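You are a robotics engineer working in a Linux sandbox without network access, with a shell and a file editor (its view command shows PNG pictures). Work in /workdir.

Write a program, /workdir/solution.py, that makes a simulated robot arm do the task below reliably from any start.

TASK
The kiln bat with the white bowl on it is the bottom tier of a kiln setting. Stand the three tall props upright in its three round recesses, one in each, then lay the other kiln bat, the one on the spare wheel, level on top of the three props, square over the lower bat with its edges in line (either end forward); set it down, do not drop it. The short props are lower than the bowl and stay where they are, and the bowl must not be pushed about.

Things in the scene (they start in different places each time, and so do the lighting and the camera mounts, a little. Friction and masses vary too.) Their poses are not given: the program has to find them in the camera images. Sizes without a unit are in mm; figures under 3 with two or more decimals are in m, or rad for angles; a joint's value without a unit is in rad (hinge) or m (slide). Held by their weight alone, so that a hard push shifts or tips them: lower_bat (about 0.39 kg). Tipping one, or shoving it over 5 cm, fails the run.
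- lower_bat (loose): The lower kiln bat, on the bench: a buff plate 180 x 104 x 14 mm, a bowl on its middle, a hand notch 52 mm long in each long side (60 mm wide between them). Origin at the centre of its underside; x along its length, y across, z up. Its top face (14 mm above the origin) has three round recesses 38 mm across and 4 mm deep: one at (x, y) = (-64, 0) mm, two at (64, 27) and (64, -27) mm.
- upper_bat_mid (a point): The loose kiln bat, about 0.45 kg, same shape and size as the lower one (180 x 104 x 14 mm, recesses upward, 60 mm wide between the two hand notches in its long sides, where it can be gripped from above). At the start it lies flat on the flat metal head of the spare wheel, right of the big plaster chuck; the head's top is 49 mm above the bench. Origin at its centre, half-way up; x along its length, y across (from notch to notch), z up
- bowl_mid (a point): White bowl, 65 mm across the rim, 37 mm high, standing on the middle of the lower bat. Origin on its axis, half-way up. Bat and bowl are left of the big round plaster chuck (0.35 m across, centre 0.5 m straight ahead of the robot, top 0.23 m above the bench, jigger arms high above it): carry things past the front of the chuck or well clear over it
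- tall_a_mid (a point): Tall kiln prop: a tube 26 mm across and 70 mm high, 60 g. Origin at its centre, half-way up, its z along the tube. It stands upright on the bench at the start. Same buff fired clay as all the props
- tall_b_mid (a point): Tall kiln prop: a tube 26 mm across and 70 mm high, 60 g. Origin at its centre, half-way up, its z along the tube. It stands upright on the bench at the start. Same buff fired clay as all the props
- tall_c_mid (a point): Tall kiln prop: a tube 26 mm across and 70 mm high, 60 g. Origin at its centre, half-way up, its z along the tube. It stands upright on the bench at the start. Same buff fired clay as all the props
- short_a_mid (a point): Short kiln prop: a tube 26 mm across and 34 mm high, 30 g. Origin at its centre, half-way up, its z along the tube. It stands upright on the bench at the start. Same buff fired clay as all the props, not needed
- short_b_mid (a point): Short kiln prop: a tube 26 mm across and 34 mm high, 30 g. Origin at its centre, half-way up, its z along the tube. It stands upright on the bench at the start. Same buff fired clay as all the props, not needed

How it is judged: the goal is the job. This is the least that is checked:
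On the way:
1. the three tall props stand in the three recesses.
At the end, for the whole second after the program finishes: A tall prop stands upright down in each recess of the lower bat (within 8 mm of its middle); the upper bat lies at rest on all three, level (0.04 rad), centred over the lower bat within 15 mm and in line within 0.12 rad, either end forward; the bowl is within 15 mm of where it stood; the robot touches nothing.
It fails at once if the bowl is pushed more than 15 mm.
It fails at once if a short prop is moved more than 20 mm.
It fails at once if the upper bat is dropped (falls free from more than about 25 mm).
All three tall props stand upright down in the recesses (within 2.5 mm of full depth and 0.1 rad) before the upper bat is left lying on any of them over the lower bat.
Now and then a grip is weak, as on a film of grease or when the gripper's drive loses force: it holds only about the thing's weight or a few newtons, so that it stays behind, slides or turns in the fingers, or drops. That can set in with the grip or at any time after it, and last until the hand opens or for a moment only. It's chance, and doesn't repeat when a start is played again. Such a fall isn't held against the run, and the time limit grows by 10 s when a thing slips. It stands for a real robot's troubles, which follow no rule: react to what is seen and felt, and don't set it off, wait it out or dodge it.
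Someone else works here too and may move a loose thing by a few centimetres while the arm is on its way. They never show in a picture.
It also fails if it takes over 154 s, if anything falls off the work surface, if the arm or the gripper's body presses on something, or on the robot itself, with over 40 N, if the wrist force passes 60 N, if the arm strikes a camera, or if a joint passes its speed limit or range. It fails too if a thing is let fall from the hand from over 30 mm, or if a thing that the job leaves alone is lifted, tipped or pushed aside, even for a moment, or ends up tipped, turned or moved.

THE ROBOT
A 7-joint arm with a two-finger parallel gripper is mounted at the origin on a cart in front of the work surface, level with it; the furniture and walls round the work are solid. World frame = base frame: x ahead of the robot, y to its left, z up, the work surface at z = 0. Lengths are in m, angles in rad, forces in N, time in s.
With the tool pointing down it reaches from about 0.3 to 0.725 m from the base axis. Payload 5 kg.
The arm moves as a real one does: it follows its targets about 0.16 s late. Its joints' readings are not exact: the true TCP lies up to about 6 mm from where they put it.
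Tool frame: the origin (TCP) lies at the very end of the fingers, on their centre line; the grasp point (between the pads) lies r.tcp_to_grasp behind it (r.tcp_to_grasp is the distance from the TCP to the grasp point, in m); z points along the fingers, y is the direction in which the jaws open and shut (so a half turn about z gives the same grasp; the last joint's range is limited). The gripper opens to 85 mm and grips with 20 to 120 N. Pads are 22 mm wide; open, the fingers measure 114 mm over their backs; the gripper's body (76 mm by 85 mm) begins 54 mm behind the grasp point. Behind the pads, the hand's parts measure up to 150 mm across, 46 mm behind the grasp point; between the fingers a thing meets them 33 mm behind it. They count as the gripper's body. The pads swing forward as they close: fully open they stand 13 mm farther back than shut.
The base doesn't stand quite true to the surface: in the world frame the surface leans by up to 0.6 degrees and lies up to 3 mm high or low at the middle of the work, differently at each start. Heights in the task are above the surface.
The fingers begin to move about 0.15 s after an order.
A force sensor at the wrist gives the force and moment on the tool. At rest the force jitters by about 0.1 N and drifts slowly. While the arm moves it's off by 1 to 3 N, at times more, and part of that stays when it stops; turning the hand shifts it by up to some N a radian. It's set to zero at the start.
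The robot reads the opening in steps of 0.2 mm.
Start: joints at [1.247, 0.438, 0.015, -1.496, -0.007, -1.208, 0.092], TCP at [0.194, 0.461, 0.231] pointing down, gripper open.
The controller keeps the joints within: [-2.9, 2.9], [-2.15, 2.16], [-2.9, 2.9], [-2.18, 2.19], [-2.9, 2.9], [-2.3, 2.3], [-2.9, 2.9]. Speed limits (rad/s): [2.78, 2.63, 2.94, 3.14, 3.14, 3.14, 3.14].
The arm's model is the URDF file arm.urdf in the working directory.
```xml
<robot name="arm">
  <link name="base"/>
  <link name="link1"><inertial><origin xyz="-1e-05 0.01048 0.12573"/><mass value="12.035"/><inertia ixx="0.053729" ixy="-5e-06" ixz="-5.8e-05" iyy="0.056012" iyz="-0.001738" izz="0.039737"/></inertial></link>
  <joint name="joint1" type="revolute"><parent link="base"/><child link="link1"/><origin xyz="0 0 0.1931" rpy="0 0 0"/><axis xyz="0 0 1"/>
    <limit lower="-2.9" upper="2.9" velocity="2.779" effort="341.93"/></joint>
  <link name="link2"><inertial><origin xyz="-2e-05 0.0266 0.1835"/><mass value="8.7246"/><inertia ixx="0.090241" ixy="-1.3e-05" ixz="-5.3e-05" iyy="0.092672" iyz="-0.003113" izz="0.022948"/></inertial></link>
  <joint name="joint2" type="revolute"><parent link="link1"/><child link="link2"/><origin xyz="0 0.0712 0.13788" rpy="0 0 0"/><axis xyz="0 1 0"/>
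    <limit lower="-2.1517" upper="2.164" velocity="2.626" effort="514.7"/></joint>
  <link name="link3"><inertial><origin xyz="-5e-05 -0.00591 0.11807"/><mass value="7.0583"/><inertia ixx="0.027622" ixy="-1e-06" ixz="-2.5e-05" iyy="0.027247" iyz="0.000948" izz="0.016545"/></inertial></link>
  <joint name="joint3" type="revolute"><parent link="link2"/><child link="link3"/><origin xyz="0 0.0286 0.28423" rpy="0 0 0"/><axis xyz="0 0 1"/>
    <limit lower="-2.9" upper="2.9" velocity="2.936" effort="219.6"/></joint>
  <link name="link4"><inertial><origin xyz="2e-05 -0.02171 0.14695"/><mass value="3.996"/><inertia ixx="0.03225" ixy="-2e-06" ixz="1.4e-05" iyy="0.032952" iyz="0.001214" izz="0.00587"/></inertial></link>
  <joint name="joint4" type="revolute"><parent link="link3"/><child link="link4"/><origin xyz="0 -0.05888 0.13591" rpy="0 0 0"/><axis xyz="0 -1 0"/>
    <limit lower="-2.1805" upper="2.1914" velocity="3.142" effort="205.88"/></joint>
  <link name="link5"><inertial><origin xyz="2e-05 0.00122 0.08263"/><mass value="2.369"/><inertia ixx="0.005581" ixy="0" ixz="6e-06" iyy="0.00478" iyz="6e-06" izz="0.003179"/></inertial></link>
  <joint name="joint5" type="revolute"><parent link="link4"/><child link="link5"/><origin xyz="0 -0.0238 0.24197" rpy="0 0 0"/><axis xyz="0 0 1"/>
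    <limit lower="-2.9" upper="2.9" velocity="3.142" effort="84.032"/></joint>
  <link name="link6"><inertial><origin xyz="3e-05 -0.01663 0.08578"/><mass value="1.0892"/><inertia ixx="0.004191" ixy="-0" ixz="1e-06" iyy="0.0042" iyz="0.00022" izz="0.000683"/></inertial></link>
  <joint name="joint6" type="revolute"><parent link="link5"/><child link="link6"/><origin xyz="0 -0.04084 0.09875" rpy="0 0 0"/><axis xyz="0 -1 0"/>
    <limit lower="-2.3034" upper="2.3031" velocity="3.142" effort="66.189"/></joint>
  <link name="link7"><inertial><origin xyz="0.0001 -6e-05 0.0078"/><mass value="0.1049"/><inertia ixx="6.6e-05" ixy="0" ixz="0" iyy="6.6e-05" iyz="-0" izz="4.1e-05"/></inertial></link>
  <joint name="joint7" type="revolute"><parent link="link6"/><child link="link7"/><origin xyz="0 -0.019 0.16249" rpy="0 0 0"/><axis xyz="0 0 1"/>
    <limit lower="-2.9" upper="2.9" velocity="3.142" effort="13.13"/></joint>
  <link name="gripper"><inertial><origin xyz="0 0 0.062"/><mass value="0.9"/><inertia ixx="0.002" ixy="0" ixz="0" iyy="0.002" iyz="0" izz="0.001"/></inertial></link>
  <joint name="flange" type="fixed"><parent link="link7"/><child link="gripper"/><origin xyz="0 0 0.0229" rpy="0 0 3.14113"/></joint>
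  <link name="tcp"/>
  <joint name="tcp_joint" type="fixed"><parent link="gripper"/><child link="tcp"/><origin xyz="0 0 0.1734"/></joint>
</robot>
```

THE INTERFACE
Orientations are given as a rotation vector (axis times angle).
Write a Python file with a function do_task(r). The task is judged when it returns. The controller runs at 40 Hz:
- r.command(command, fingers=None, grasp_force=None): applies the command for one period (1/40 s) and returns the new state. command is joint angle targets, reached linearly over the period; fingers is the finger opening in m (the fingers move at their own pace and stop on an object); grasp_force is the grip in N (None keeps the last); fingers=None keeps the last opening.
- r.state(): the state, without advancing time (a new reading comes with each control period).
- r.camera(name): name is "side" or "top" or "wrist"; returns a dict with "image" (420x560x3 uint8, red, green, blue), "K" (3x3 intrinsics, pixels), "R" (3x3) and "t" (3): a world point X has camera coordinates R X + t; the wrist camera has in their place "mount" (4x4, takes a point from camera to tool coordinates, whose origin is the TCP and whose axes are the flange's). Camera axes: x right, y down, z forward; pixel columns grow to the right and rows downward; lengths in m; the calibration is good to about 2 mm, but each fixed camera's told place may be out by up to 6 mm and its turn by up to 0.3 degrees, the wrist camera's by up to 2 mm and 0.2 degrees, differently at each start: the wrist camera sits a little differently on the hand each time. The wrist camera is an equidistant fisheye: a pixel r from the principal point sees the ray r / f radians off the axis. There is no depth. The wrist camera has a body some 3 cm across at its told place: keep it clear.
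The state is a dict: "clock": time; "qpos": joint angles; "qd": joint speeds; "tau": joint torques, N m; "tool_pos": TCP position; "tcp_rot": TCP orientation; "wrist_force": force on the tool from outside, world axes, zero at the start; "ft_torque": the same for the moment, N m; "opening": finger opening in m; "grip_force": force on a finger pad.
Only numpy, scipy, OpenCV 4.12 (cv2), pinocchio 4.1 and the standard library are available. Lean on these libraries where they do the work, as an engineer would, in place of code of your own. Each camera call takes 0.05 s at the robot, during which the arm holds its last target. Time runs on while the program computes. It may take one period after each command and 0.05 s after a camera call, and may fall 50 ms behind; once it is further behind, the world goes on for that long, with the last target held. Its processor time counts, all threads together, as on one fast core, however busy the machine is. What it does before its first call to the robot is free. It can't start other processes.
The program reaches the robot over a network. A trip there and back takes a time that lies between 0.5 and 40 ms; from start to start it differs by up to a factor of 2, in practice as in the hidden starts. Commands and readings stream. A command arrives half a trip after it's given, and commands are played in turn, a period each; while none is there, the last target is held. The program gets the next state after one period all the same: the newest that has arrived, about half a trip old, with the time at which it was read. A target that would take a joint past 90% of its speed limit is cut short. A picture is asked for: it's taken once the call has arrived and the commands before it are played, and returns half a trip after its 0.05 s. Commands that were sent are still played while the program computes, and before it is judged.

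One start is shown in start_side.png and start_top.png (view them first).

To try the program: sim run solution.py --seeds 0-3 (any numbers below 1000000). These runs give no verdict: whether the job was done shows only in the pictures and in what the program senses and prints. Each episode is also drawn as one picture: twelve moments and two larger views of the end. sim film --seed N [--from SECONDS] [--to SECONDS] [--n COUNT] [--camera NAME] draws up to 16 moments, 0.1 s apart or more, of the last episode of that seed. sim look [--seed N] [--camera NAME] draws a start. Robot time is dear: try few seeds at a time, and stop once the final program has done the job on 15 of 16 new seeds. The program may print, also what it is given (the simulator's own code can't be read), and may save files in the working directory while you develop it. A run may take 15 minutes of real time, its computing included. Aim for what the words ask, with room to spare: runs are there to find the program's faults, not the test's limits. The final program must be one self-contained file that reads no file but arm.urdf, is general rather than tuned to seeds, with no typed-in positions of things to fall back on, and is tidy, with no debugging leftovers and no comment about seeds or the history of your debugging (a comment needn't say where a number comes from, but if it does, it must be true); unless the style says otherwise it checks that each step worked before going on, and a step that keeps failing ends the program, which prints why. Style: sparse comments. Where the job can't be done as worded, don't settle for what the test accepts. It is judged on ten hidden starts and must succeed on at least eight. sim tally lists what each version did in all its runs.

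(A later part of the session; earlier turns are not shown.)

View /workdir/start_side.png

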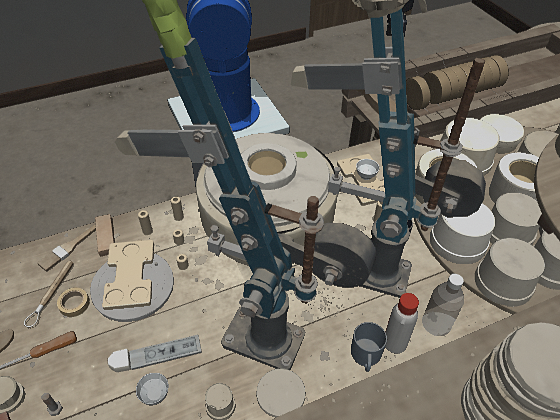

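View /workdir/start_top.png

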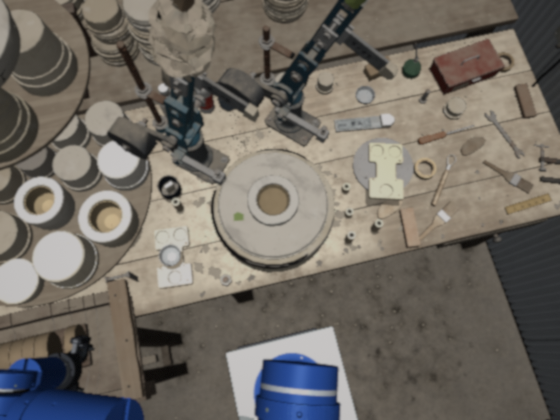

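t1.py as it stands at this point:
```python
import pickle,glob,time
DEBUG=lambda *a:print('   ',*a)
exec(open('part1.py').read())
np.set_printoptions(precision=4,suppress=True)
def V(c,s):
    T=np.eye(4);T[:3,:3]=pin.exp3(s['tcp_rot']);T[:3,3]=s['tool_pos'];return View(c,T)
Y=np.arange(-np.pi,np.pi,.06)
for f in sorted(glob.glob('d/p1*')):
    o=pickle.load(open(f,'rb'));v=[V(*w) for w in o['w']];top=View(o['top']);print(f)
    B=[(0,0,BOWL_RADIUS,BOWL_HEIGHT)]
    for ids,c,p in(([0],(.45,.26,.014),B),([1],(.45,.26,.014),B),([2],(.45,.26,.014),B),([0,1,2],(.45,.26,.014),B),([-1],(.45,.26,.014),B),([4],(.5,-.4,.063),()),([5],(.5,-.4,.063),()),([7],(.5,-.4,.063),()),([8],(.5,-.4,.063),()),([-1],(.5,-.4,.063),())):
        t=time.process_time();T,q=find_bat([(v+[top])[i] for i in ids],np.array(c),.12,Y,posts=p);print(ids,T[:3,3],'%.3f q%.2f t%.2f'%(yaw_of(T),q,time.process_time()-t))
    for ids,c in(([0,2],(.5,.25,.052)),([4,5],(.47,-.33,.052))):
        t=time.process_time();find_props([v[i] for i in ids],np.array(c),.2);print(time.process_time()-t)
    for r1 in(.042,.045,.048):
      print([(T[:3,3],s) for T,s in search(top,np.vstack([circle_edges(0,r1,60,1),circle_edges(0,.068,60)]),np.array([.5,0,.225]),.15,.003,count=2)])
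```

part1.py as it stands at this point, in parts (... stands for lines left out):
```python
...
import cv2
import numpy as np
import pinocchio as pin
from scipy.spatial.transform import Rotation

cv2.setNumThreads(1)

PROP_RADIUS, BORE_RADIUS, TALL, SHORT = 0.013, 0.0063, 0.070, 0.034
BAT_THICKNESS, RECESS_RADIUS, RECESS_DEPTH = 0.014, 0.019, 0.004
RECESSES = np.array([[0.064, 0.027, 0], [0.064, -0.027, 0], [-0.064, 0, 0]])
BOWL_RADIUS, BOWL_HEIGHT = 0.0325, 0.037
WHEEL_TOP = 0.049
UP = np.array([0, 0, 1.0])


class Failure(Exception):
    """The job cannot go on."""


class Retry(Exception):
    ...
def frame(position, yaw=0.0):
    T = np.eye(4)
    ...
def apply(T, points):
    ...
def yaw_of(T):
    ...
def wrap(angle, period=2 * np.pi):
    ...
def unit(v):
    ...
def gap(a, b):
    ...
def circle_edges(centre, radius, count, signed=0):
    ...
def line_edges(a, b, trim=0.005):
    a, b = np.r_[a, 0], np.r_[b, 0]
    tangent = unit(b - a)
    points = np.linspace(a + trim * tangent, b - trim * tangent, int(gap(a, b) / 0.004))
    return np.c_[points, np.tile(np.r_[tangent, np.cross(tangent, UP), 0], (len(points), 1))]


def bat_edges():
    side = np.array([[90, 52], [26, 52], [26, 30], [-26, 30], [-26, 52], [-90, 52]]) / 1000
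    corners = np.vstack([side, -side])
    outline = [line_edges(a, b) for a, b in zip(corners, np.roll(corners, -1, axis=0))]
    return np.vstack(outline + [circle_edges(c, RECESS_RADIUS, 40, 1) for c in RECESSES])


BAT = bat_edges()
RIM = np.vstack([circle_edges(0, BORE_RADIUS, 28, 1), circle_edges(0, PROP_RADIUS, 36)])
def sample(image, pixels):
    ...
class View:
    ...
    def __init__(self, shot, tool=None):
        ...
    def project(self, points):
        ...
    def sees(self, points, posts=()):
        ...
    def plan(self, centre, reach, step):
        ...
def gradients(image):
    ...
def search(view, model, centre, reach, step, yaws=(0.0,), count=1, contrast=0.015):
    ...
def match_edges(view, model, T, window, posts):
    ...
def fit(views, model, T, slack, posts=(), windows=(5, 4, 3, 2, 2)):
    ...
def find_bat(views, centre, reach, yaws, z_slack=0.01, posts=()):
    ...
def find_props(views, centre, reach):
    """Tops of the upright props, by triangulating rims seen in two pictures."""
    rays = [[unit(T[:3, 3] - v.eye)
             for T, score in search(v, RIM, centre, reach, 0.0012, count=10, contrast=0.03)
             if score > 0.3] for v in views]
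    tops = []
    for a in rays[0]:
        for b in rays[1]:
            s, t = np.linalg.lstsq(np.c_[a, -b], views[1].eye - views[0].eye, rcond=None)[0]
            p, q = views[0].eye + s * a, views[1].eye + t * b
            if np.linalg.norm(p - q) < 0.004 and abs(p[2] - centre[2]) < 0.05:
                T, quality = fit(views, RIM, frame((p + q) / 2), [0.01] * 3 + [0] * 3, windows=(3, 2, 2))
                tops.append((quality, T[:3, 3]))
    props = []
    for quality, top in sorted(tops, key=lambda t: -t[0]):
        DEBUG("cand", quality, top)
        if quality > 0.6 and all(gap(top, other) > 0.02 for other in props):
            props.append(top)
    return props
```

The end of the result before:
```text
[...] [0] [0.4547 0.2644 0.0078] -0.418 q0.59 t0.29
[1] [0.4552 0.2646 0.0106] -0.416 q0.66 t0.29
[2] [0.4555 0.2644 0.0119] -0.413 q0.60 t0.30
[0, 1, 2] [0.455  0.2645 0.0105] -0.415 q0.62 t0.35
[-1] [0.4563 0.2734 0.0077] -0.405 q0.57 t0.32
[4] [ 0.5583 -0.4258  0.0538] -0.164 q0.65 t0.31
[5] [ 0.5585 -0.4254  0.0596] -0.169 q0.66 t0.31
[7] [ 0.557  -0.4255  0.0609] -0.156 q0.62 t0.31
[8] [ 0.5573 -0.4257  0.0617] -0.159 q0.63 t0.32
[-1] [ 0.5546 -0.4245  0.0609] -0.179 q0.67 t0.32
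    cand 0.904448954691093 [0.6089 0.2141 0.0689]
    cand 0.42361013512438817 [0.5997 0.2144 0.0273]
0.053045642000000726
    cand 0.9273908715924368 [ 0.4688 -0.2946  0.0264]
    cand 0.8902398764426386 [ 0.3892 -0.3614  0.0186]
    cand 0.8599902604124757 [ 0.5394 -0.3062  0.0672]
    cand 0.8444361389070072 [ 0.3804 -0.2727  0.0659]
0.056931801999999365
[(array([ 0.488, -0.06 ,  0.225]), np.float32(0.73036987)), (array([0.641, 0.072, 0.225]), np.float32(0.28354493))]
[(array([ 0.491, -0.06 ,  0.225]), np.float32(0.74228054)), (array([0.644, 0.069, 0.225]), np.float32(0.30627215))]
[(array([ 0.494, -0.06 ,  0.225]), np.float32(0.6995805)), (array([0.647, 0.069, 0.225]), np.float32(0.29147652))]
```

```bash
cd /workdir; cat > t2.py <<'E'
exec(open('t1.py').read().split('for f in')[0])
rows=[]
for f in sorted(glob.glob('d/p1*'))[:2]:
    o=pickle.load(open(f,'rb'));v=[V(*w) for w in o['w']];row=[]
    for ids,c,p in(([1,0,2],(.45,.26,.014),[(0,0,BOWL_RADIUS,BOWL_HEIGHT)]),([8,7,5,6],(.5,-.4,.063),())):
        T,q=find_bat([v[i] for i in ids],np.array(c),.12,Y,posts=p);print(T[:3,3],q)
        x,y=np.meshgrid(np.arange(-.11,.11,.00025),np.arange(-.065,.065,.00025))
        im=cv2.remap(v[ids[0]].image,v[ids[0]].project(apply(T,np.dstack([x,y,0*x]))).astype('f'),None,cv2.INTER_CUBIC)[...,::-1].copy()
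        for P in BAT:cv2.circle(im,(round((P[0]+.11)/.00025),round((P[1]+.065)/.00025)),1,(0,0,255),-1)
        row.append(im)
    rows.append(np.hstack(row))
cv2.imwrite('a.png',np.vstack(rows))
E
python3 t2.py
```

View /workdir/a.png

```text
[0.4386 0.2583 0.0143] 0.6064616712159097
[ 0.5531 -0.4344  0.0623] 0.6153761980247676
[0.4509 0.2762 0.0105] 0.6200835436188341
[ 0.541  -0.418   0.0536] 0.595090764785311
```

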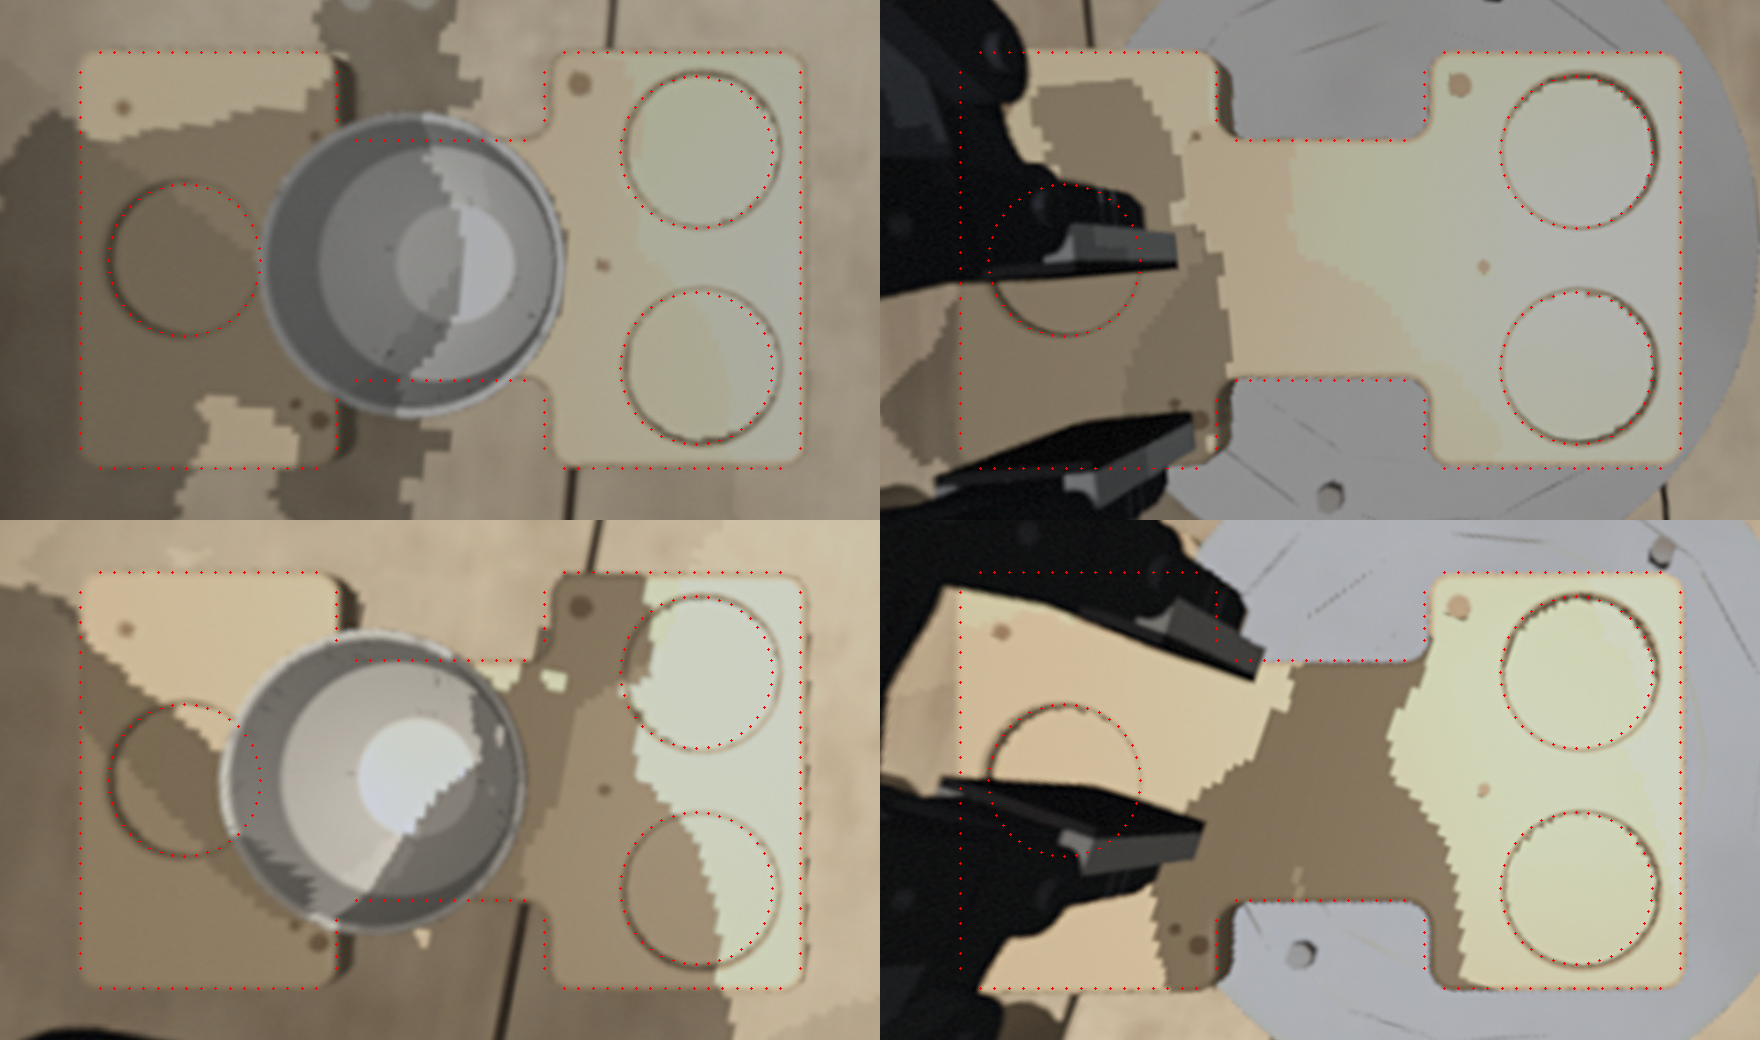

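```bash
cd /workdir; python3 - <<'E'
s=open('part1.py').read()
s=s.replace("WHEEL_TOP = 0.049\n","WHEEL_TOP, CHAMFER = 0.049, 0.001\n")
s=s.replace("""    return np.c_[points, np.tile(np.r_[tangent, np.cross(tangent, UP), 0], (len(points), 1))]""","""    normal = np.cross(tangent, UP)
    return np.c_[points - normal * CHAMFER / 2, np.tile(np.r_[tangent, normal, 0], (len(points), 1))]""")
s=s.replace("circle_edges(c, RECESS_RADIUS, 40, 1)","circle_edges(c, RECESS_RADIUS + CHAMFER, 40, 1)")
s=s.replace('        DEBUG("cand", quality, top)\n','')
open('part1.py','w').write(s)
E
python3 t1.py | grep ' q'
cat > part2.py <<'E'


def find_chuck(view):
    mouth = np.vstack([circle_edges(0, 0.045, 60, 1), circle_edges(0, 0.068, 60)])
    T, _ = search(view, mouth, np.array([0.5, 0, 0.225]), 0.15, 0.003)[0]
    T, quality = fit([view], mouth, T, [0.01, 0.01, 0, 0, 0, 0])
    if quality < 0.3:
        raise Failure("the chuck was not found")
    return T[:3, 3]


# A hand pose is (x, y, z, yaw, pitch); the camera stands on the side that yaw points to.

def tool_frame(pose):
    T = frame(pose[:3], pose[3])
    T[:3, :3] = T[:3, :3] @ pin.exp3(np.array([0, pose[4], 0])) @ np.diag([1.0, -1, -1])
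    return T


def pad_setback(opening):
    return 0.0568 - np.sqrt(0.05715 ** 2 - (opening / 2 - 0.006) ** 2)


def hand_points(opening):
    """Points on the fingers, body, camera and wrist, in the tool frame."""
    points = []
    for back, wide, thick in [(0, 11, 0), (0, 11, 14.5), (15, 11, 14.5), (28, 12, 15),
                              (35, 14, 20), (42, 15, 27), (50, 18, 33), (70, 18, 33)]:
        points += [(x * wide / 1000, y * (opening / 2 + thick / 1000), -back / 1000 - pad_setback(opening))
                   for x in (-1, 0, 1) for y in (-1, 1)]
    points += [(x, y, -0.1) for x in (-0.018, 0.018) for y in (-0.068, 0.068)]
    rings = [((0, 0, -z), 0.043) for z in (0.073, 0.11, 0.145)]
    rings += [((0, 0, -z), 0.047) for z in (0.175, 0.22, 0.26)]
    rings += [((0, 0, -z), 0.08) for z in (0.31, 0.40)]
    rings += [((0.069, 0.009, -z), 0.02) for z in (0.125, 0.16)]
    return np.vstack([points] + [circle_edges(np.array(c), r, 16)[:, :3] for c, r in rings])


def clearance(points, posts):
    """The least distance from the points to upright posts (x, y, radius, top)."""
    posts = np.asarray(posts)
    aside = np.hypot(points[:, :1] - posts[:, 0], points[:, 1:2] - posts[:, 1]) - posts[:, 2]
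    return np.maximum(aside, points[:, 2:] - posts[:, 3]).min()


class Arm:
    PERIOD = 0.025

    def __init__(self, robot):
        self.model = pin.buildModelFromUrdf("arm.urdf")
        self.data = self.model.createData()
        self.tcp = self.model.getFrameId("tcp")
        self.robot = robot
        self.state = robot.state()
        self.q = np.array(self.state["qpos"])
        self.pose = np.r_[self.tool()[:3, 3], yaw_of(self.tool()), 0]
        self.opening, self.force = 0.085, 20
        self.held_width = None

    def tool(self):
        T = frame(self.state["tool_pos"])
        T[:3, :3] = pin.exp3(np.array(self.state["tcp_rot"]))
        return T

    def solve(self, pose, q):
        goal, q = tool_frame(pose), q.copy()
        for _ in range(40):
            J = pin.computeFrameJacobian(self.model, self.data, q, self.tcp, pin.LOCAL_WORLD_ALIGNED)
            now = pin.updateFramePlacement(self.model, self.data, self.tcp)
            error = np.r_[goal[:3, 3] - now.translation, pin.log3(goal[:3, :3] @ now.rotation.T), -0.05 * q[2]]
            if np.abs(error[:6]).max() < 2e-5:
                return q if np.all(np.abs(q) < self.model.upperPositionLimit - 0.04) else None
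            step = np.linalg.solve(np.vstack([J, np.eye(7)[2]]), error)
            q += step / max(1, np.abs(step).max() / 0.4)
        return None

    def send(self, pose):
        q = self.solve(pose, self.q)
        if q is None:
            raise Retry("a pose is out of reach")
        steps = int(np.max(np.abs(q - self.q) / (0.75 * self.model.velocityLimit * self.PERIOD))) + 1
        for target in np.linspace(self.q, q, steps + 1)[1:]:
            self.state = self.robot.command(target, fingers=self.opening, grasp_force=self.force)
        self.q, self.pose = q, np.array(pose)
        if self.held_width and self.state["opening"] < self.held_width - 0.008:
            self.held_width = None
            raise Retry("the load slipped out of the fingers")

    def hold(self, seconds):
        for _ in range(round(seconds / self.PERIOD)):
            self.send(self.pose)

    def settle(self):
        self.hold(0.3)
        for _ in range(20):
            if np.abs(self.state["qd"]).max() < 0.012:
                break
            self.send(self.pose)

    def move(self, *goals, speed=0.5, bump=15.0):
        """Minimum-jerk legs through the goals, overlapped to round the corners."""
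        accel = 0.9 if self.held_width else 1.6
        legs = [leg for leg in np.diff([self.pose, *goals], axis=0) if np.abs(leg).max() > 1e-6]
        if not legs:
            return
        legs = np.array(legs)
        length, turn = np.linalg.norm(legs[:, :3], axis=1), np.hypot(legs[:, 3], 2 * legs[:, 4])
        spans = np.max([1.875 * length / speed, np.sqrt(5.8 * length / accel),
                        turn * 0.9, np.sqrt(turn * 0.8), 0.15 + 0 * turn], axis=0)
        starts = np.r_[0, np.cumsum(spans[:-1] - 0.45 * np.minimum(spans[:-1], spans[1:]))]
        origin, rest = self.pose, self.state["wrist_force"]
        trail = [origin] * 16
        for t in np.arange(0, starts[-1] + spans[-1], self.PERIOD) + self.PERIOD:
            s = np.clip((t - starts) / spans, 0, 1)
            trail.append(origin + (s ** 3 * (10 - 15 * s + 6 * s * s)) @ legs)
            self.send(trail[-1])
            if np.linalg.norm(self.state["wrist_force"] - rest) > bump:
                self.send(trail[-16])
                self.settle()
                raise Retry("the hand bumped into something")

    def shifted(self, dz):
        return self.pose + [0, 0, dz, 0, 0]

    def touch(self, travel, force, speed=0.008):
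        """Sink until the hand is pushed up by force; False if it met nothing."""
        self.hold(0.2)
        rest = self.state["wrist_force"][2]
        for tick in range(int(travel / speed / self.PERIOD) + 8, 0, -1):
            self.send(self.shifted(-speed * self.PERIOD * (tick > 8)))
            if self.state["wrist_force"][2] - rest > force:
                self.send(self.shifted(0.17 * speed))
                self.hold(0.2)
                return True
        return False

    def open(self, opening):
        self.opening, self.held_width = opening, None
        for _ in range(60):
            self.send(self.pose)
            if abs(self.state["opening"] - opening) < 0.002:
                return

    def grip(self, width, force):
        self.opening, self.force = 0.0, force
        self.hold(0.25)
        for _ in range(15):
            before = self.state["opening"]
            self.hold(0.1)
            if before - self.state["opening"] < 0.0003:
                break
        DEBUG("grip", self.state["opening"], self.state["grip_force"])
        if abs(self.state["opening"] - width) > 0.004:
            self.open(width + 0.018)
            raise Retry("the fingers did not close on the expected width")
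        self.held_width = width

    def look(self):
        self.settle()
        shot = self.robot.camera("wrist")
        self.state = self.robot.state()
        return View(shot, self.tool())
E
cat > part3.py <<'E'


LEFT, RIGHT = 1, -1
GRIP_DEPTH = 0.032
PROP_BODY = np.vstack([circle_edges(-z * UP, PROP_RADIUS, 8)[:, :3] for z in (0.04, TALL)])
BAT_BODY = BAT[::5, :3] - BAT_THICKNESS * UP
FOOT = circle_edges(-TALL * UP, PROP_RADIUS, 60)
HELD_PROP = np.vstack([RIM, FOOT[FOOT[:, 6] > 0.3]])


class Job:
    def __init__(self, robot):
        self.arm = Arm(robot)
        self.robot = robot
        top = View(robot.camera("top"))
        self.chuck = find_chuck(top)
        self.props = {LEFT: [], RIGHT: []}
        self.lower = self.spot_bat(top, LEFT, BAT_THICKNESS)
        self.upper = self.spot_bat(top, RIGHT, WHEEL_TOP + BAT_THICKNESS)
        self.held = self.load = None

    def spot_bat(self, top, side, height):
        centre = np.r_[self.chuck[:2] + [0, side * 0.36], height]
        T, quality = find_bat([top], centre, 0.14, np.arange(-np.pi, np.pi, 0.08), z_slack=0)
        DEBUG("spot", T[:3, 3], yaw_of(T), quality)
        if quality < 0.3:
            raise Failure("a bat was not found")
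        return T

    def posts(self, but=None):
        """What stands on the bench, as upright cylinders (x, y, radius, top)."""
        posts = [(*self.chuck[:2], r, z) for r, z in [(0.175, 0.16), (0.16, 0.197), (0.072, 0.23)]]
        posts.append((*self.lower[:2, 3], BOWL_RADIUS, self.lower[2, 3] + BOWL_HEIGHT))
        posts += [(*p[:2], PROP_RADIUS, p[2]) for p in self.props[LEFT] + self.props[RIGHT]
                  if but is None or gap(p, but) > 0.02]
        if self.upper is not None:
            quarters = [[x, y, 0] for x in (-0.062, 0.062) for y in (-0.024, 0.024)] + [[0, 0, 0]]
            posts += [(*p[:2], 0.036, p[2]) for p in apply(self.upper, quarters)]
        return posts

    def travel(self, goal):
        """Up, across and down; the chuck is crossed at its front, away from the jigger arms."""
        arm, posts = self.arm, self.posts()
        body = hand_points(max(arm.opening, arm.state["opening"]))
        if arm.held_width:
            body = np.vstack([body, apply(self.held, self.load)])

        def at(pose, z):
            return np.r_[pose[:2], z, pose[3:]]

        def level(a, b, z):
            swept = np.vstack([apply(tool_frame(at(p, 0)), body) for p in np.linspace(a, b, 12)])
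            while clearance(swept + z * UP, posts) < 0.022:
                z += 0.01
            return z

        start, goal = arm.pose, np.array(goal, float)
        if (start[1] - self.chuck[1]) * (goal[1] - self.chuck[1]) > 0:
            z = level(start, goal, min(start[2], goal[2]))
            arm.move(at(start, max(z, start[2])), at(goal, max(z, goal[2])), goal)
            return
        gates = [np.r_[self.chuck[0] - 0.085, self.chuck[1] + np.clip(p[1] - self.chuck[1], -0.28, 0.28), p[2:]]
                 for p in (start, goal)]
        z = level(*gates, 0.25) + 0.01
        arm.move(at(start, level(start, gates[0], start[2])), at(gates[0], z), at(gates[1], z),
                 at(goal, level(gates[1], goal, goal[2])), goal)

    def best_yaw(self, position, opening, wanted, but=None):
        body, posts = hand_points(opening), self.posts(but)
        bearing = np.arctan2(position[1], position[0])
        yaws = [y for y in wanted + np.arange(-30, 31) * 0.1 if abs(y - bearing) < 2.6]
        rooms = np.array([clearance(apply(tool_frame(np.r_[position, y, 0]), body), posts) for y in yaws])
        best = np.argmax(np.minimum(rooms, 0.012) - 0.003 * np.abs(np.array(yaws) - wanted))
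        DEBUG("yaw", yaws[best], wanted, rooms[best])
        return yaws[best]

    def on_lower(self):
        """What stands on the lower bat, as posts in its frame."""
        local = [apply(np.linalg.inv(self.lower), p) for p in self.props[LEFT]]
        return [(0, 0, BOWL_RADIUS, BOWL_HEIGHT)] + [
            (x, y, PROP_RADIUS, z) for x, y, z in local if abs(x) < 0.09 and abs(y) < 0.052]

    def survey(self, side):
        y = self.chuck[1] + (0.27 if side == LEFT else -0.22)
        views = []
        self.arm.opening = 0.085
        for x in sorted(self.chuck[0] + np.array([-0.1, 0]), key=lambda x: abs(x - self.arm.pose[0]) * (side * (self.arm.pose[1] - self.chuck[1]) > 0)):
            self.travel([x, y, 0.21, side * np.pi / 2, 0])
            views.append(self.arm.look())
        self.props[side] = find_props(views, np.array([self.chuck[0], y + side * 0.05, 0.052]), 0.19)
        DEBUG("props", np.array(self.props[side]).round(4).tolist())
        if side == LEFT:
            T, quality = find_bat(views, self.lower[:3, 3], 0.07, yaw_of(self.lower) + np.arange(-0.6, 0.61, 0.06), posts=self.on_lower())
            DEBUG("lower", T[:3, 3], yaw_of(T), quality)
            if quality < 0.35:
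                raise Retry("the lower bat was not seen")
            self.lower = T
            DEBUG("on lower", np.round(self.on_lower()[1:], 4).tolist())

    def seated(self, prop, recess):
        offset = prop - apply(self.lower, recess + (TALL - RECESS_DEPTH) * UP)
        return np.hypot(*offset[:2]) < 0.007 and abs(offset[2]) < 0.006

    def set_props(self):
        self.survey(LEFT)
        empty = [c for c in RECESSES if not any(self.seated(p, c) for p in self.props[LEFT])]
        if not empty:
            return True
        for side in (LEFT, RIGHT):
            if side == RIGHT:
                self.survey(RIGHT)
            loose = [p for p in self.props[side]
                     if p[2] > (TALL + SHORT) / 2 - 0.004 and not any(self.seated(p, c) for c in RECESSES)]
            if loose:
                self.pick_prop(max(loose, key=lambda p: gap(p, self.chuck)), side)
                break
        else:
            raise Retry("no loose tall prop was found")
        self.place_prop(max(empty, key=lambda c: (c[0], gap(apply(self.lower, c), self.chuck))))
        return False

    def track_prop(self, view, top, reach):
        others = [p for p in self.props[LEFT] + self.props[RIGHT] if p is not top]
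        fits = [fit([view], RIM, T, [0.005, 0.005, 0, 0, 0, 0])
                for T, _ in search(view, RIM, top, reach, 0.001, count=3, contrast=0.03)]
        T, quality = max(fits, key=lambda f: f[1] - 5 * gap(f[0][:3, 3], top))
        DEBUG("prop", T[:3, 3], (T[:3, 3] - top) * 1e3, quality)
        if quality < 0.45:
            raise Retry("the prop is no longer where it was seen")
        return T[:3, 3]

    def pick_prop(self, top, side):
        arm = self.arm
        arm.opening = 0.048
        wanted = 0.0 if side == LEFT else np.arctan2(*(top - self.chuck)[1::-1])
        for _ in range(3):
            yaw = self.best_yaw(top - GRIP_DEPTH * UP, arm.opening, wanted, but=top)
            self.travel(np.r_[top + 0.02 * UP, yaw, 0])
            top[:] = self.track_prop(arm.look(), top, 0.03)
            if gap(top, arm.pose) < 0.005:
                break
        else:
            raise Retry("the prop does not stay put")
        arm.move(np.r_[top + 0.012 * UP, yaw, 0], np.r_[top - GRIP_DEPTH * UP, yaw, 0], speed=0.08, bump=6)
        arm.hold(0.1)
        arm.grip(2 * PROP_RADIUS, 40)
        view = arm.look()
        top[:] = self.track_prop(view, top, 0.008)
        self.held, self.load = np.linalg.inv(view.tool) @ frame(top, yaw), PROP_BODY
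        DEBUG("held", self.held[:3, 3])
        self.check_grip(view, HELD_PROP)
        self.props[side] = [p for p in self.props[side] if p is not top]
        arm.move(arm.shifted(0.012))
        self.check_grip(arm.look(), HELD_PROP)

    def check_grip(self, view, model):
        T, quality = fit([view], model, view.tool @ self.held, [0.002, 0.002, 0.01, 0.01, 0.1, 0.01], windows=(12, 8, 5, 3, 2, 2))
        change = pin.log6(np.linalg.inv(view.tool @ self.held) @ T).vector
        DEBUG("inhand", change * 1e3, quality, self.arm.state["grip_force"], self.arm.state["wrist_force"])

    def holding(self, position, yaw):
        """The hand pose that holds the load level, with its top at position."""
        pitch = np.arctan2(-self.held[0, 2], -self.held[2, 2])
        pose = np.r_[0, 0, 0, yaw, pitch]
        pose[:3] = position - apply(tool_frame(pose), self.held[:3, 3])
        return pose

    def track_lower(self, view, reach):
        T, quality = find_bat([view], self.lower[:3, 3], reach, yaw_of(self.lower) + np.arange(-8, 9) * 0.06,
                              z_slack=0.001, posts=self.on_lower())
        DEBUG("lower", (T[:3, 3] - self.lower[:3, 3]) * 1e3, yaw_of(T) - yaw_of(self.lower), quality)
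        if quality < 0.35:
            raise Retry("the lower bat was not seen")
        self.lower = T

    def place_prop(self, recess):
        arm = self.arm
        release = 0.037

        def above(height):
            return self.holding(apply(self.lower, recess + (TALL - RECESS_DEPTH + height) * UP), yaw)

        yaw = self.best_yaw(apply(self.lower, recess + (TALL - RECESS_DEPTH - GRIP_DEPTH) * UP), release, wrap(yaw_of(self.lower), np.pi))
        self.travel(above(0.085))
        view = arm.look()
        self.check_grip(view, HELD_PROP)
        self.track_lower(view, 0.06)
        arm.move(above(0.08), above(0.014))
        view = arm.look()
        self.check_grip(view, HELD_PROP)
        self.track_lower(view, 0.05)
        arm.move(above(0.007))
        touched = arm.touch(0.015, 2.5)
        DEBUG("touch", touched, (arm.tool()[:3, 3] - above(0)[:3]) * 1e3, arm.state["wrist_force"])
        arm.open(release)
        self.props[LEFT].append(apply(self.lower, recess + (TALL - RECESS_DEPTH) * UP))
        arm.move(arm.shifted(0.06))

    def pick_bat(self):
        arm = self.arm
        arm.opening = 0.078
        for back, height in [(0.04, 0.07), (0, 0.015), (0, 0.015), (0, 0.015)]:
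            yaw = wrap(yaw_of(self.upper), np.pi)
            self.travel(np.r_[apply(frame(self.upper[:3, 3], yaw), [-back, 0, height]), yaw, 0])
            T, quality = find_bat([arm.look()], self.upper[:3, 3], 0.06, yaw_of(self.upper) + np.arange(-8, 9) * 0.06)
            DEBUG("upper", T[:3, 3], yaw_of(T), quality)
            if quality < 0.35:
                raise Retry("the upper bat was not seen")
            self.upper = T
            if not back and gap(T[:3, 3], arm.pose) < 0.005:
                break
        yaw = wrap(yaw_of(self.upper), np.pi)
        tips = -pad_setback(arm.opening)
        arm.move(np.r_[apply(self.upper, [-0.001, 0, tips + 0.01]), yaw, 0],
                 np.r_[apply(self.upper, [-0.001, 0, tips - 0.008]), yaw, 0], speed=0.05, bump=6)
        touched = arm.touch(0.014, 3)
        DEBUG("wheel", touched, (arm.tool()[2, 3] - tips - self.upper[2, 3]) * 1e3)
        arm.move(arm.shifted(pad_setback(arm.opening) - pad_setback(0.06) + 0.001))
        arm.grip(0.06, 80)
        view = arm.look()
        T, quality = fit([view], BAT, self.upper, [0.005, 0.005, 0.001, 0, 0, 0.05], windows=(10, 6, 4, 3, 2, 2))
        self.held, self.load, self.upper = np.linalg.inv(view.tool) @ T, BAT_BODY, None
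        DEBUG("held", self.held[:3, 3], quality)
        self.check_grip(view, BAT)
        arm.move(arm.shifted(0.008))
        self.check_grip(arm.look(), BAT)

    def lay_bat(self):
        arm = self.arm

        def above(height, back=0.0):
            yaw = wrap(yaw_of(self.lower) + yaw_of(self.held), np.pi)
            top = [-back, 0, TALL - RECESS_DEPTH + BAT_THICKNESS + height]
            return self.holding(apply(frame(self.lower[:3, 3], yaw), top), yaw)

        self.travel(above(0.03, 0.07))
        view = arm.look()
        self.check_grip(view, BAT)
        arm.move(above(0.02), above(0.007))
        touched = arm.touch(0.015, 5.5)
        DEBUG("touch", touched, (arm.tool()[:3, 3] - above(0)[:3]) * 1e3, arm.state["wrist_force"])
        arm.open(0.08)
        arm.move(arm.shifted(0.07))
        arm.look()


def do_task(r):
    job = Job(r)
    for _ in range(6):
        try:
            if job.set_props():
                job.pick_bat()
                job.lay_bat()
                return
        except Retry as e:
            DEBUG("RETRY", e)
            job.arm.hold(1.5)
            job.arm.look()
            r.camera("top")
            if "slipped" in str(e):
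                return
            job.arm.open(0.045)
E
cat > dev.py <<'E'


import pickle, traceback
np.set_printoptions(precision=4, suppress=True, linewidth=200)
class Rec:
    def __init__(s, r): s.r=r; s.log=[]; s.shots=[]; s.tcp_to_grasp=r.tcp_to_grasp
    def state(s): return s.r.state()
    def command(s, q, **k):
        st=s.r.command(q, **k); s.log.append((k,st)); return st
    def camera(s, n):
        c=s.r.camera(n); s.shots.append((n,c,s.r.state())); return c
def DEBUG(*a): print('%.1f #%d'%(REC.state()['clock'],len(REC.shots)-1),*[round(float(x),4) if isinstance(x,(float,np.floating)) else (x.round(1) if isinstance(x,np.ndarray) and np.abs(x).max()>.8 else x) for x in a])
_do=do_task
def do_task(r):
    global REC
    REC=Rec(r)
    try: _do(REC)
    except Exception: print(traceback.format_exc()[-600:])
    finally:
        k=REC.shots[0][1]['t']; k=int(abs(k[0]*1e7))%100000
        print('id',k); pickle.dump((REC.log,REC.shots),open('d/r_%d.pkl'%k,'wb'))
E
cat > mk.sh <<'E'
cat part1.py part2.py part3.py dev.py > try.py
cat part1.py part2.py part3.py | grep -v 'DEBUG(' > solution.py
E
cat > sheet.py <<'E'
import pickle,sys,cv2,numpy as np
log,sh=pickle.load(open('d/r_%s.pkl'%sys.argv[1],'rb'))
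ids=[int(a) for a in sys.argv[2:]] or range(len(sh));I=[]
for i in ids:
    im=sh[i][1]['image'][...,::-1].copy();cv2.putText(im,'#%d %.1f'%(i,sh[i][2]['clock']),(5,25),0,.8,(0,0,255),2);I.append(im)
n=3 if len(I)<=9 else 6
while len(I)%n:I.append(0*I[0])
a=np.vstack([np.hstack(I[k:k+n]) for k in range(0,len(I),n)])
cv2.imwrite('a.png',a if n==3 else cv2.resize(a,None,fx=.55,fy=.55,interpolation=cv2.INTER_AREA))
E
sh mk.sh; time sim run try.py --seeds 0-1
```

```text
[0] [0.4392 0.2576 0.0148] -0.092 q0.84 t0.36
[1] [0.4397 0.2577 0.0163] -0.091 q0.88 t0.34
[2] [0.4401 0.258  0.0162] -0.086 q0.85 t0.33
[0, 1, 2] [0.4397 0.2578 0.0159] -0.090 q0.86 t0.36
[-1] [0.4443 0.265  0.0103] -0.081 q0.62 t0.33
[4] [ 0.5531 -0.4343  0.0609] 0.092 q0.92 t0.33
[5] [ 0.5534 -0.4339  0.0614] 0.095 q0.92 t0.35
[7] [ 0.5534 -0.435   0.0625] 0.098 q0.86 t0.33
[8] [ 0.5539 -0.435   0.0617] 0.098 q0.89 t0.35
[-1] [ 0.5621 -0.4357  0.0651] 0.092 q0.68 t0.34
[0] [0.4517 0.2761 0.0105] -0.191 q0.86 t0.34
[1] [0.452  0.2761 0.0123] -0.192 q0.89 t0.34
[2] [0.4562 0.2765 0.0101] 2.955 q0.51 t0.33
[0, 1, 2] [0.452  0.2762 0.0121] -0.190 q0.86 t0.37
[-1] [0.4546 0.2837 0.0076] -0.186 q0.61 t0.33
[4] [ 0.5416 -0.4183  0.0532] -0.344 q0.91 t0.33
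[5] [ 0.5402 -0.4184  0.054 ] -0.340 q0.92 t0.34
[7] [ 0.542  -0.4177  0.0553] -0.336 q0.88 t0.36
[8] [ 0.5422 -0.4178  0.0557] -0.337 q0.94 t0.34
[-1] [ 0.5413 -0.4148  0.0623] -0.348 q0.72 t0.34
[0] [0.4558 0.2647 0.0101] -0.413 q0.84 t0.34
[1] [0.4563 0.2649 0.012 ] -0.413 q0.87 t0.33
[2] [0.4564 0.2648 0.0123] -0.410 q0.82 t0.33
[0, 1, 2] [0.4561 0.2648 0.0117] -0.412 q0.86 t0.37
[-1] [0.4556 0.2731 0.0077] -0.410 q0.62 t0.33
[4] [ 0.5578 -0.4253  0.0583] -0.163 q0.89 t0.34
[5] [ 0.5577 -0.4254  0.0607] -0.167 q0.88 t0.34
[7] [ 0.5576 -0.4257  0.0621] -0.162 q0.89 t0.33
[8] [ 0.5578 -0.4259  0.062 ] -0.162 q0.83 t0.33
[-1] [ 0.5539 -0.4235  0.0633] -0.176 q0.69 t0.33
seed 0: stopped at 75.56 s: the force at the wrist passed 60 N (75.56 s, 1.68 s of it while the program computed)
  peaks (forces smoothed over 0.04 s; joint_speed as a share of its limit): {'wrist_N': 70.22, 'joint_speed': 0.69}
  printed:
    0.4 #0 spot [0.4518 0.2628 0.014 ] -0.4811 0.6033
    0.7 #0 spot [ 0.5582 -0.4177  0.063 ] -0.4961 0.627
    3.7 #2 props [[0.5998, 0.2005, 0.0343]]
    3.7 #2 lower [0.4437 0.254  0.0154] -0.484 0.8614
    3.7 #2 on lower []
    9.0 #4 props [[0.5445, -0.2997, 0.03], [0.4669, -0.3013, 0.0668], [0.3855, -0.2842, 0.0662], [0.3925, -0.3644, 0.0658]]
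    9.0 #4 yaw -1.9186 -1.9186 0.0225
    10.7 #5 prop [ 0.3939 -0.3618  0.0658] [ 1.4  2.6 -0. ] 0.8463
    12.4 #5 grip 0.0251 38.6911
    12.8 #6 prop [ 0.394  -0.3612  0.0658] [0.1127 0.6505 0.    ] 0.6662
    12.8 #6 held [-0.0004  0.0005 -0.0318]
    12.8 #6 inhand [ 0.5 -0.1  0.9 -0.2  2.   0. ] 0.6992 38.6904 [-0.3 -1.3 11.3]
    13.6 #7 inhand [ 0.4 -0.1  0.7  0.7  1.7 -0. ] 0.6651 39.2314 [-0.3 -1.6 -0.5]
    13.6 #7 yaw -0.484 -0.484 0.0208
    17.8 #8 inhand [ 0.3 -0.1  0.5 -0.8  5.6 -0. ] 0.7659 39.2429 [ 0.5 -0.9 -0.6]
    17.9 #8 lower [-0.7  1.5  0.3] -0.0006 0.593
    19.1 #9 inhand [ 0.6 -0.1  1.1  1.2  4.1 -0. ] 0.7572 39.2403 [ 0.6 -1.2 -0.6]
    19.1 #9 lower [-0.2515 -0.0754  0.5147] 0.0037 0.6239
    21.2 #9 touch True [ 0.4 -0.7 -3.3] [-2.4 -2.6 25.2]
    25.6 #11 props [[0.5156, 0.2455, 0.0789], [0.6007, 0.1998, 0.0314]]
    25.7 #11 lower [0.4435 0.254  0.0149] -0.4838 0.8528
    25.7 #11 on lower [[0.0677, 0.026, 0.013, 0.064]]
    30.8 #13 props [[0.5444, -0.2997, 0.0301], [0.4669, -0.3011, 0.0667], [0.3855, -0.2842, 0.0662]]
    30.8 #13 yaw -2.0556 -2.0556 0.017
    32.5 #14 prop [ 0.3879 -0.2829  0.0662] [2.4 1.2 0. ] 0.6947
    34.2 #14 grip 0.0251 38.6819
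    34.6 #15 prop [ 0.3878 -0.2822  0.0662] [-0.1396  0.7803  0.    ] 0.6069
    34.6 #15 held [-0.0012  0.0006 -0.0316]
    34.6 #15 inhand [ 1.4 -0.1  2.7  0.6  5.8  0. ] 0.6671 38.6822 [-0.9 -1.4  9.4]
    35.4 #16 inhand [ 2.  -0.2  4.1  2.2  9.9  0. ] 0.6832 39.2329 [-0.5 -1.9 -0.6]
    35.4 #16 yaw -1.3838 -0.4838 0.0124
    39.2 #17 inhand [ 0.6  0.   0.9  0.8  4.9 -0. ] 0.7841 39.2531 [-0.2 -1.3 -0.3]
    39.3 #17 lower [1.2 1.7 0.1] -0.0014 0.4626
    40.4 #18 inhand [ 1.1 -0.   2.2  1.9  3.3 -0. ] 0.7498 39.2577 [ 0.1 -1.8 -0.2]
    40.4 #18 lower [ 0.5 -2.  -0.1] 0.0413 0.3128
    40.4 #18 RETRY the lower bat was not seen
    47.4 #22 props [[0.5155, 0.2455, 0.0784], [0.601, 0.1997, 0.0303], [0.4916, 0.1975, 0.0797]]
    47.4 #22 lower [0.4433 0.2543 0.0142] -0.4839 0.8486
    47.4 #22 on lower [[0.068, 0.0258, 0.013, 0.0643], [0.0691, -0.0278, 0.013, 0.0656]]
    52.6 #24 props [[0.5445, -0.2995, 0.0294], [0.4669, -0.3012, 0.0667]]
    52.6 #24 yaw -1.6144 -1.7144 0.0142
    54.1 #25 prop [ 0.4667 -0.3007  0.0667] [-0.1895  0.4359  0.    ] 0.7584
    55.8 #25 grip 0.0251 38.8336
    56.2 #26 prop [ 0.4668 -0.3001  0.0667] [0.0257 0.6546 0.    ] 0.6506
    56.2 #26 held [-0.0004  0.0004 -0.0318]
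    56.2 #26 inhand [ 1.1 -0.2  2.2  1.   8.1  0. ] 0.731 38.8343 [-0.8 -1.8 13.3]
    57.0 #27 inhand [ 0.4 -0.1  0.4  0.   4.4  0. ] 0.6515 39.231 [-0.2 -1.6 -0.2]
    57.0 #27 yaw -0.4839 -0.4839 0.0236
    61.1 #28 inhand [ 0.8 -0.2  1.4  0.8 11.6  0. ] 0.9002 39.2333 [ 0.8 -1.5 -0.4]
    61.1 #28 lower [-0.4  1.2  0.6] 0.0001 0.773
    62.3 #29 inhand [ 0.9 -0.2  1.6  1.2  7.5  0. ] 0.842 39.2381 [ 0.6 -1.  -0.2]
    62.3 #29 lower [ 0.6 -0.3  1.3] 0.0001 0.7255
    64.2 #29 touch True [ 0.2 -0.4 -2. ] [-2.2 -1.4 33.1]
    68.5 #31 props [[0.3891, 0.2815, 0.0833], [0.4922, 0.1974, 0.0803], [0.5156, 0.2459, 0.081], [0.5997, 0.2005, 0.0349]]
    68.5 #31 lower [0.4438 0.2542 0.0141] -0.4841 0.8517
    68.5 #31 on lower [[-0.0611, -0.0013, 0.013, 0.0692], [0.0693, -0.0278, 0.013, 0.0662], [0.0674, 0.0261, 0.013, 0.0669]]
    71.9 #32 upper [ 0.5499 -0.4183  0.0624] -0.497 0.8653
    72.9 #33 upper [ 0.55   -0.4188  0.0622] -0.4974 0.7971
    75.2 #33 wheel True -13.7742
    id 85117
seed 1: ran (106.71 s, 1.97 s of it while the program computed)
  peaks (forces smoothed over 0.04 s; joint_speed as a share of its limit): {'wrist_N': 23.23, 'joint_speed': 0.68}
  printed:
    0.4 #0 spot [0.4378 0.2955 0.014 ] 0.5434 0.6246
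    0.7 #0 spot [ 0.5511 -0.4266  0.063 ] -0.1226 0.6555
    3.6 #2 props [[0.6091, 0.2029, 0.065]]
    3.7 #2 lower [0.4372 0.2815 0.0109] 0.5402 0.8269
    3.7 #2 on lower []
    3.7 #2 yaw 0.0 0.0 0.0381
    5.7 #3 prop [0.6078 0.2063 0.065 ] [-1.3  3.4  0. ] 0.8945
    7.4 #3 grip 0.0251 39.1761
    7.8 #4 prop [0.6074 0.2073 0.065 ] [-0.4  1.   0. ] 0.7586
    7.8 #4 held [-0.0007 -0.0016 -0.0316]
    7.8 #4 inhand [ 0.4 -0.1  0.7 -0.6 17.9  0.1] 0.8085 39.1756 [-1.3  0.3 11. ]
    8.6 #5 inhand [ 0.5 -0.1  0.8  3.5  0.7  0. ] 0.7931 39.2299 [-0.6816  0.0274 -0.6428]
    8.6 #5 yaw 0.5402 0.5402 0.0208
    10.3 #6 inhand [ 0.2 -0.1  0.2 -0.4 17.3 -0. ] 0.8556 39.2259 [-0.3844 -0.2441 -0.5041]
    10.4 #6 lower [1.4 1.4 0.1] 0.0028 0.7506
    11.6 #7 inhand [ 1.2 -0.3  2.3 -1.4 20.7 -0. ] 0.8161 39.2389 [-0.1822 -0.0744 -0.3728]
    11.6 #7 lower [0.4115 0.2294 0.5244] 0.0014 0.7575
    13.5 #7 touch True [-0.2  0.6 -1.5] [-2.9 -1.1 23.3]
    17.1 #9 props [[0.4801, 0.3393, 0.0747]]
    17.1 #9 lower [0.4372 0.2815 0.0103] 0.5403 0.8088
    17.1 #9 on lower [[0.0666, 0.0275, 0.013, 0.0644]]
    22.3 #11 props [[0.3811, -0.2733, 0.0666], [0.5392, -0.2948, 0.027], [0.459, -0.3029, 0.0277], [0.3996, -0.3595, 0.0652]]
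    22.3 #11 yaw -1.8777 -1.8777 0.0148
    24.0 #12 prop [ 0.4009 -0.3576  0.0652] [1.3 1.9 0. ] 0.8443
    25.7 #12 grip 0.0251 38.6695
    26.1 #13 prop [ 0.4031 -0.3574  0.0652] [2.2 0.1 0. ] 0.6852
    26.1 #13 held [-0.0005 -0.0016 -0.0318]
    26.1 #13 inhand [ 0.8 -0.1  1.4 -3.6 -0.8  0. ] 0.8468 38.67 [-1.8  2.2 15.2]
    27.0 #13 RETRY the hand bumped into something
    35.1 #17 props [[0.4802, 0.3392, 0.0747]]
    35.2 #17 lower [0.4372 0.2814 0.0103] 0.54 0.82
    35.2 #17 on lower [[0.0666, 0.0276, 0.013, 0.0644]]
    40.4 #19 props [[0.3811, -0.2733, 0.0667], [0.5394, -0.2948, 0.0268], [0.459, -0.3029, 0.0279], [0.401, -0.3606, 0.0652]]
    40.4 #19 yaw -1.8726 -1.8726 0.0148
    42.1 #20 prop [ 0.4023 -0.3587  0.0652] [1.3 1.9 0. ] 0.8835
    43.8 #20 grip 0.0251 38.7425
    44.2 #21 prop [ 0.4041 -0.359   0.0652] [ 1.8 -0.3  0. ] 0.628
    44.2 #21 held [-0.0005 -0.0017 -0.0317]
    44.2 #21 inhand [ 0.8 -0.2  1.1 -3.9 -2.5  0. ] 0.8339 38.8731 [0.6 1.8 5.7]
    45.0 #22 inhand [  0.9  -0.3   1.4  -2.2 -21.9   0.1] 0.5907 39.2215 [-0.9  0.8 -0.5]
    45.0 #22 yaw -0.36 0.54 0.0142
    49.1 #23 inhand [ 0.9 -0.2  1.2 -2.3 -5.3  0. ] 0.7473 39.2302 [-0.9 -0.1 -0.1]
    49.2 #23 lower [1.7 2.8 0.2] -0.0012 0.67
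    50.3 #24 inhand [  1.9  -0.3   3.4   2.  -17.7  -0. ] 0.7939 39.2279 [-0.9  0.1 -0.2]
    50.4 #24 lower [ 1.6 -0.7  0. ] 0.025 0.4538
    52.5 #24 touch True [ 1.2  0.4 -2.8] [-0.3 -1.8 23.1]
    56.7 #26 props [[0.4801, 0.3392, 0.0749], [0.5116, 0.2911, 0.0749]]
    56.8 #26 lower [0.4369 0.2815 0.0103] 0.5408 0.7631
    56.8 #26 on lower [[0.0667, 0.0273, 0.013, 0.0646], [0.0689, -0.0303, 0.013, 0.0646]]
    61.9 #28 props [[0.3811, -0.2733, 0.0668], [0.5392, -0.295, 0.0274], [0.4586, -0.303, 0.031]]
    61.9 #28 yaw -2.0562 -2.0562 0.028
    63.6 #29 prop [ 0.3822 -0.2739  0.0668] [ 1.1 -0.6 -0. ] 0.9285
    65.3 #29 grip 0.0251 38.753
    65.7 #30 prop [ 0.384  -0.2742  0.0668] [ 1.8 -0.2 -0. ] 0.7797
    65.7 #30 held [-0.0011 -0.0016 -0.0316]
    65.7 #30 inhand [ 0.3 -0.2  0.7 -4.8 -0.1  0. ] 0.8654 38.7534 [-2.2  2.6 16.5]
    66.6 #30 RETRY the hand bumped into something
    74.9 #34 props [[0.4802, 0.3392, 0.0748], [0.5118, 0.2908, 0.0746]]
    75.0 #34 lower [0.4372 0.2813 0.0101] 0.5387 0.7938
    75.0 #34 on lower [[0.0666, 0.0277, 0.013, 0.0647], [0.0689, -0.0301, 0.013, 0.0645]]
    80.2 #36 props [[0.3825, -0.274, 0.067], [0.5392, -0.2949, 0.027], [0.4585, -0.303, 0.0309]]
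    80.2 #36 yaw -2.0499 -2.0499 0.0279
    81.9 #37 prop [ 0.3831 -0.2749  0.067 ] [ 0.7 -0.9 -0. ] 0.9137
    83.6 #37 grip 0.0251 38.5564
    84.0 #38 prop [ 0.385  -0.2748  0.067 ] [ 1.9  0.1 -0. ] 0.78
    84.0 #38 held [-0.0015 -0.0016 -0.0316]
    84.0 #38 inhand [ 0.1 -0.1  0.4 -4.2 -0.6  0. ] 0.8525 38.5561 [-2.2  2.5 17.3]
    84.8 #38 RETRY the hand bumped into something
    93.1 #42 props [[0.4802, 0.3393, 0.0746], [0.5119, 0.2908, 0.0742]]
    93.2 #42 lower [0.4372 0.2813 0.0101] 0.539 0.7954
    93.2 #42 on lower [[0.0667, 0.0277, 0.013, 0.0645], [0.069, -0.0302, 0.013, 0.0641]]
    98.4 #44 props [[0.5393, -0.2948, 0.0269], [0.3847, -0.2751, 0.0675], [0.4585, -0.3029, 0.0303]]
    98.4 #44 yaw -2.0398 -2.0398 0.027
    100.1 #45 prop [ 0.3853 -0.2757  0.0675] [ 0.6108 -0.6137 -0.    ] 0.8661
    101.8 #45 grip 0.0251 38.7768
    102.2 #46 prop [ 0.3871 -0.276   0.0675] [ 1.8 -0.3  0. ] 0.763
    102.2 #46 held [-0.0009 -0.0016 -0.0317]
    102.2 #46 inhand [ 0.5 -0.2  1.  -4.6  2.8 -0. ] 0.8088 38.7773 [-2.3  2.2 17. ]
    103.0 #46 RETRY the hand bumped into something
    id 13181
seed 0 drawn, picture: /workdir/pics/film_9_0.png
seed 1 drawn, picture: /workdir/pics/film_9_1.png
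2 run

real	1m53.894s
user	0m0.026s
sys	0m0.005s
```

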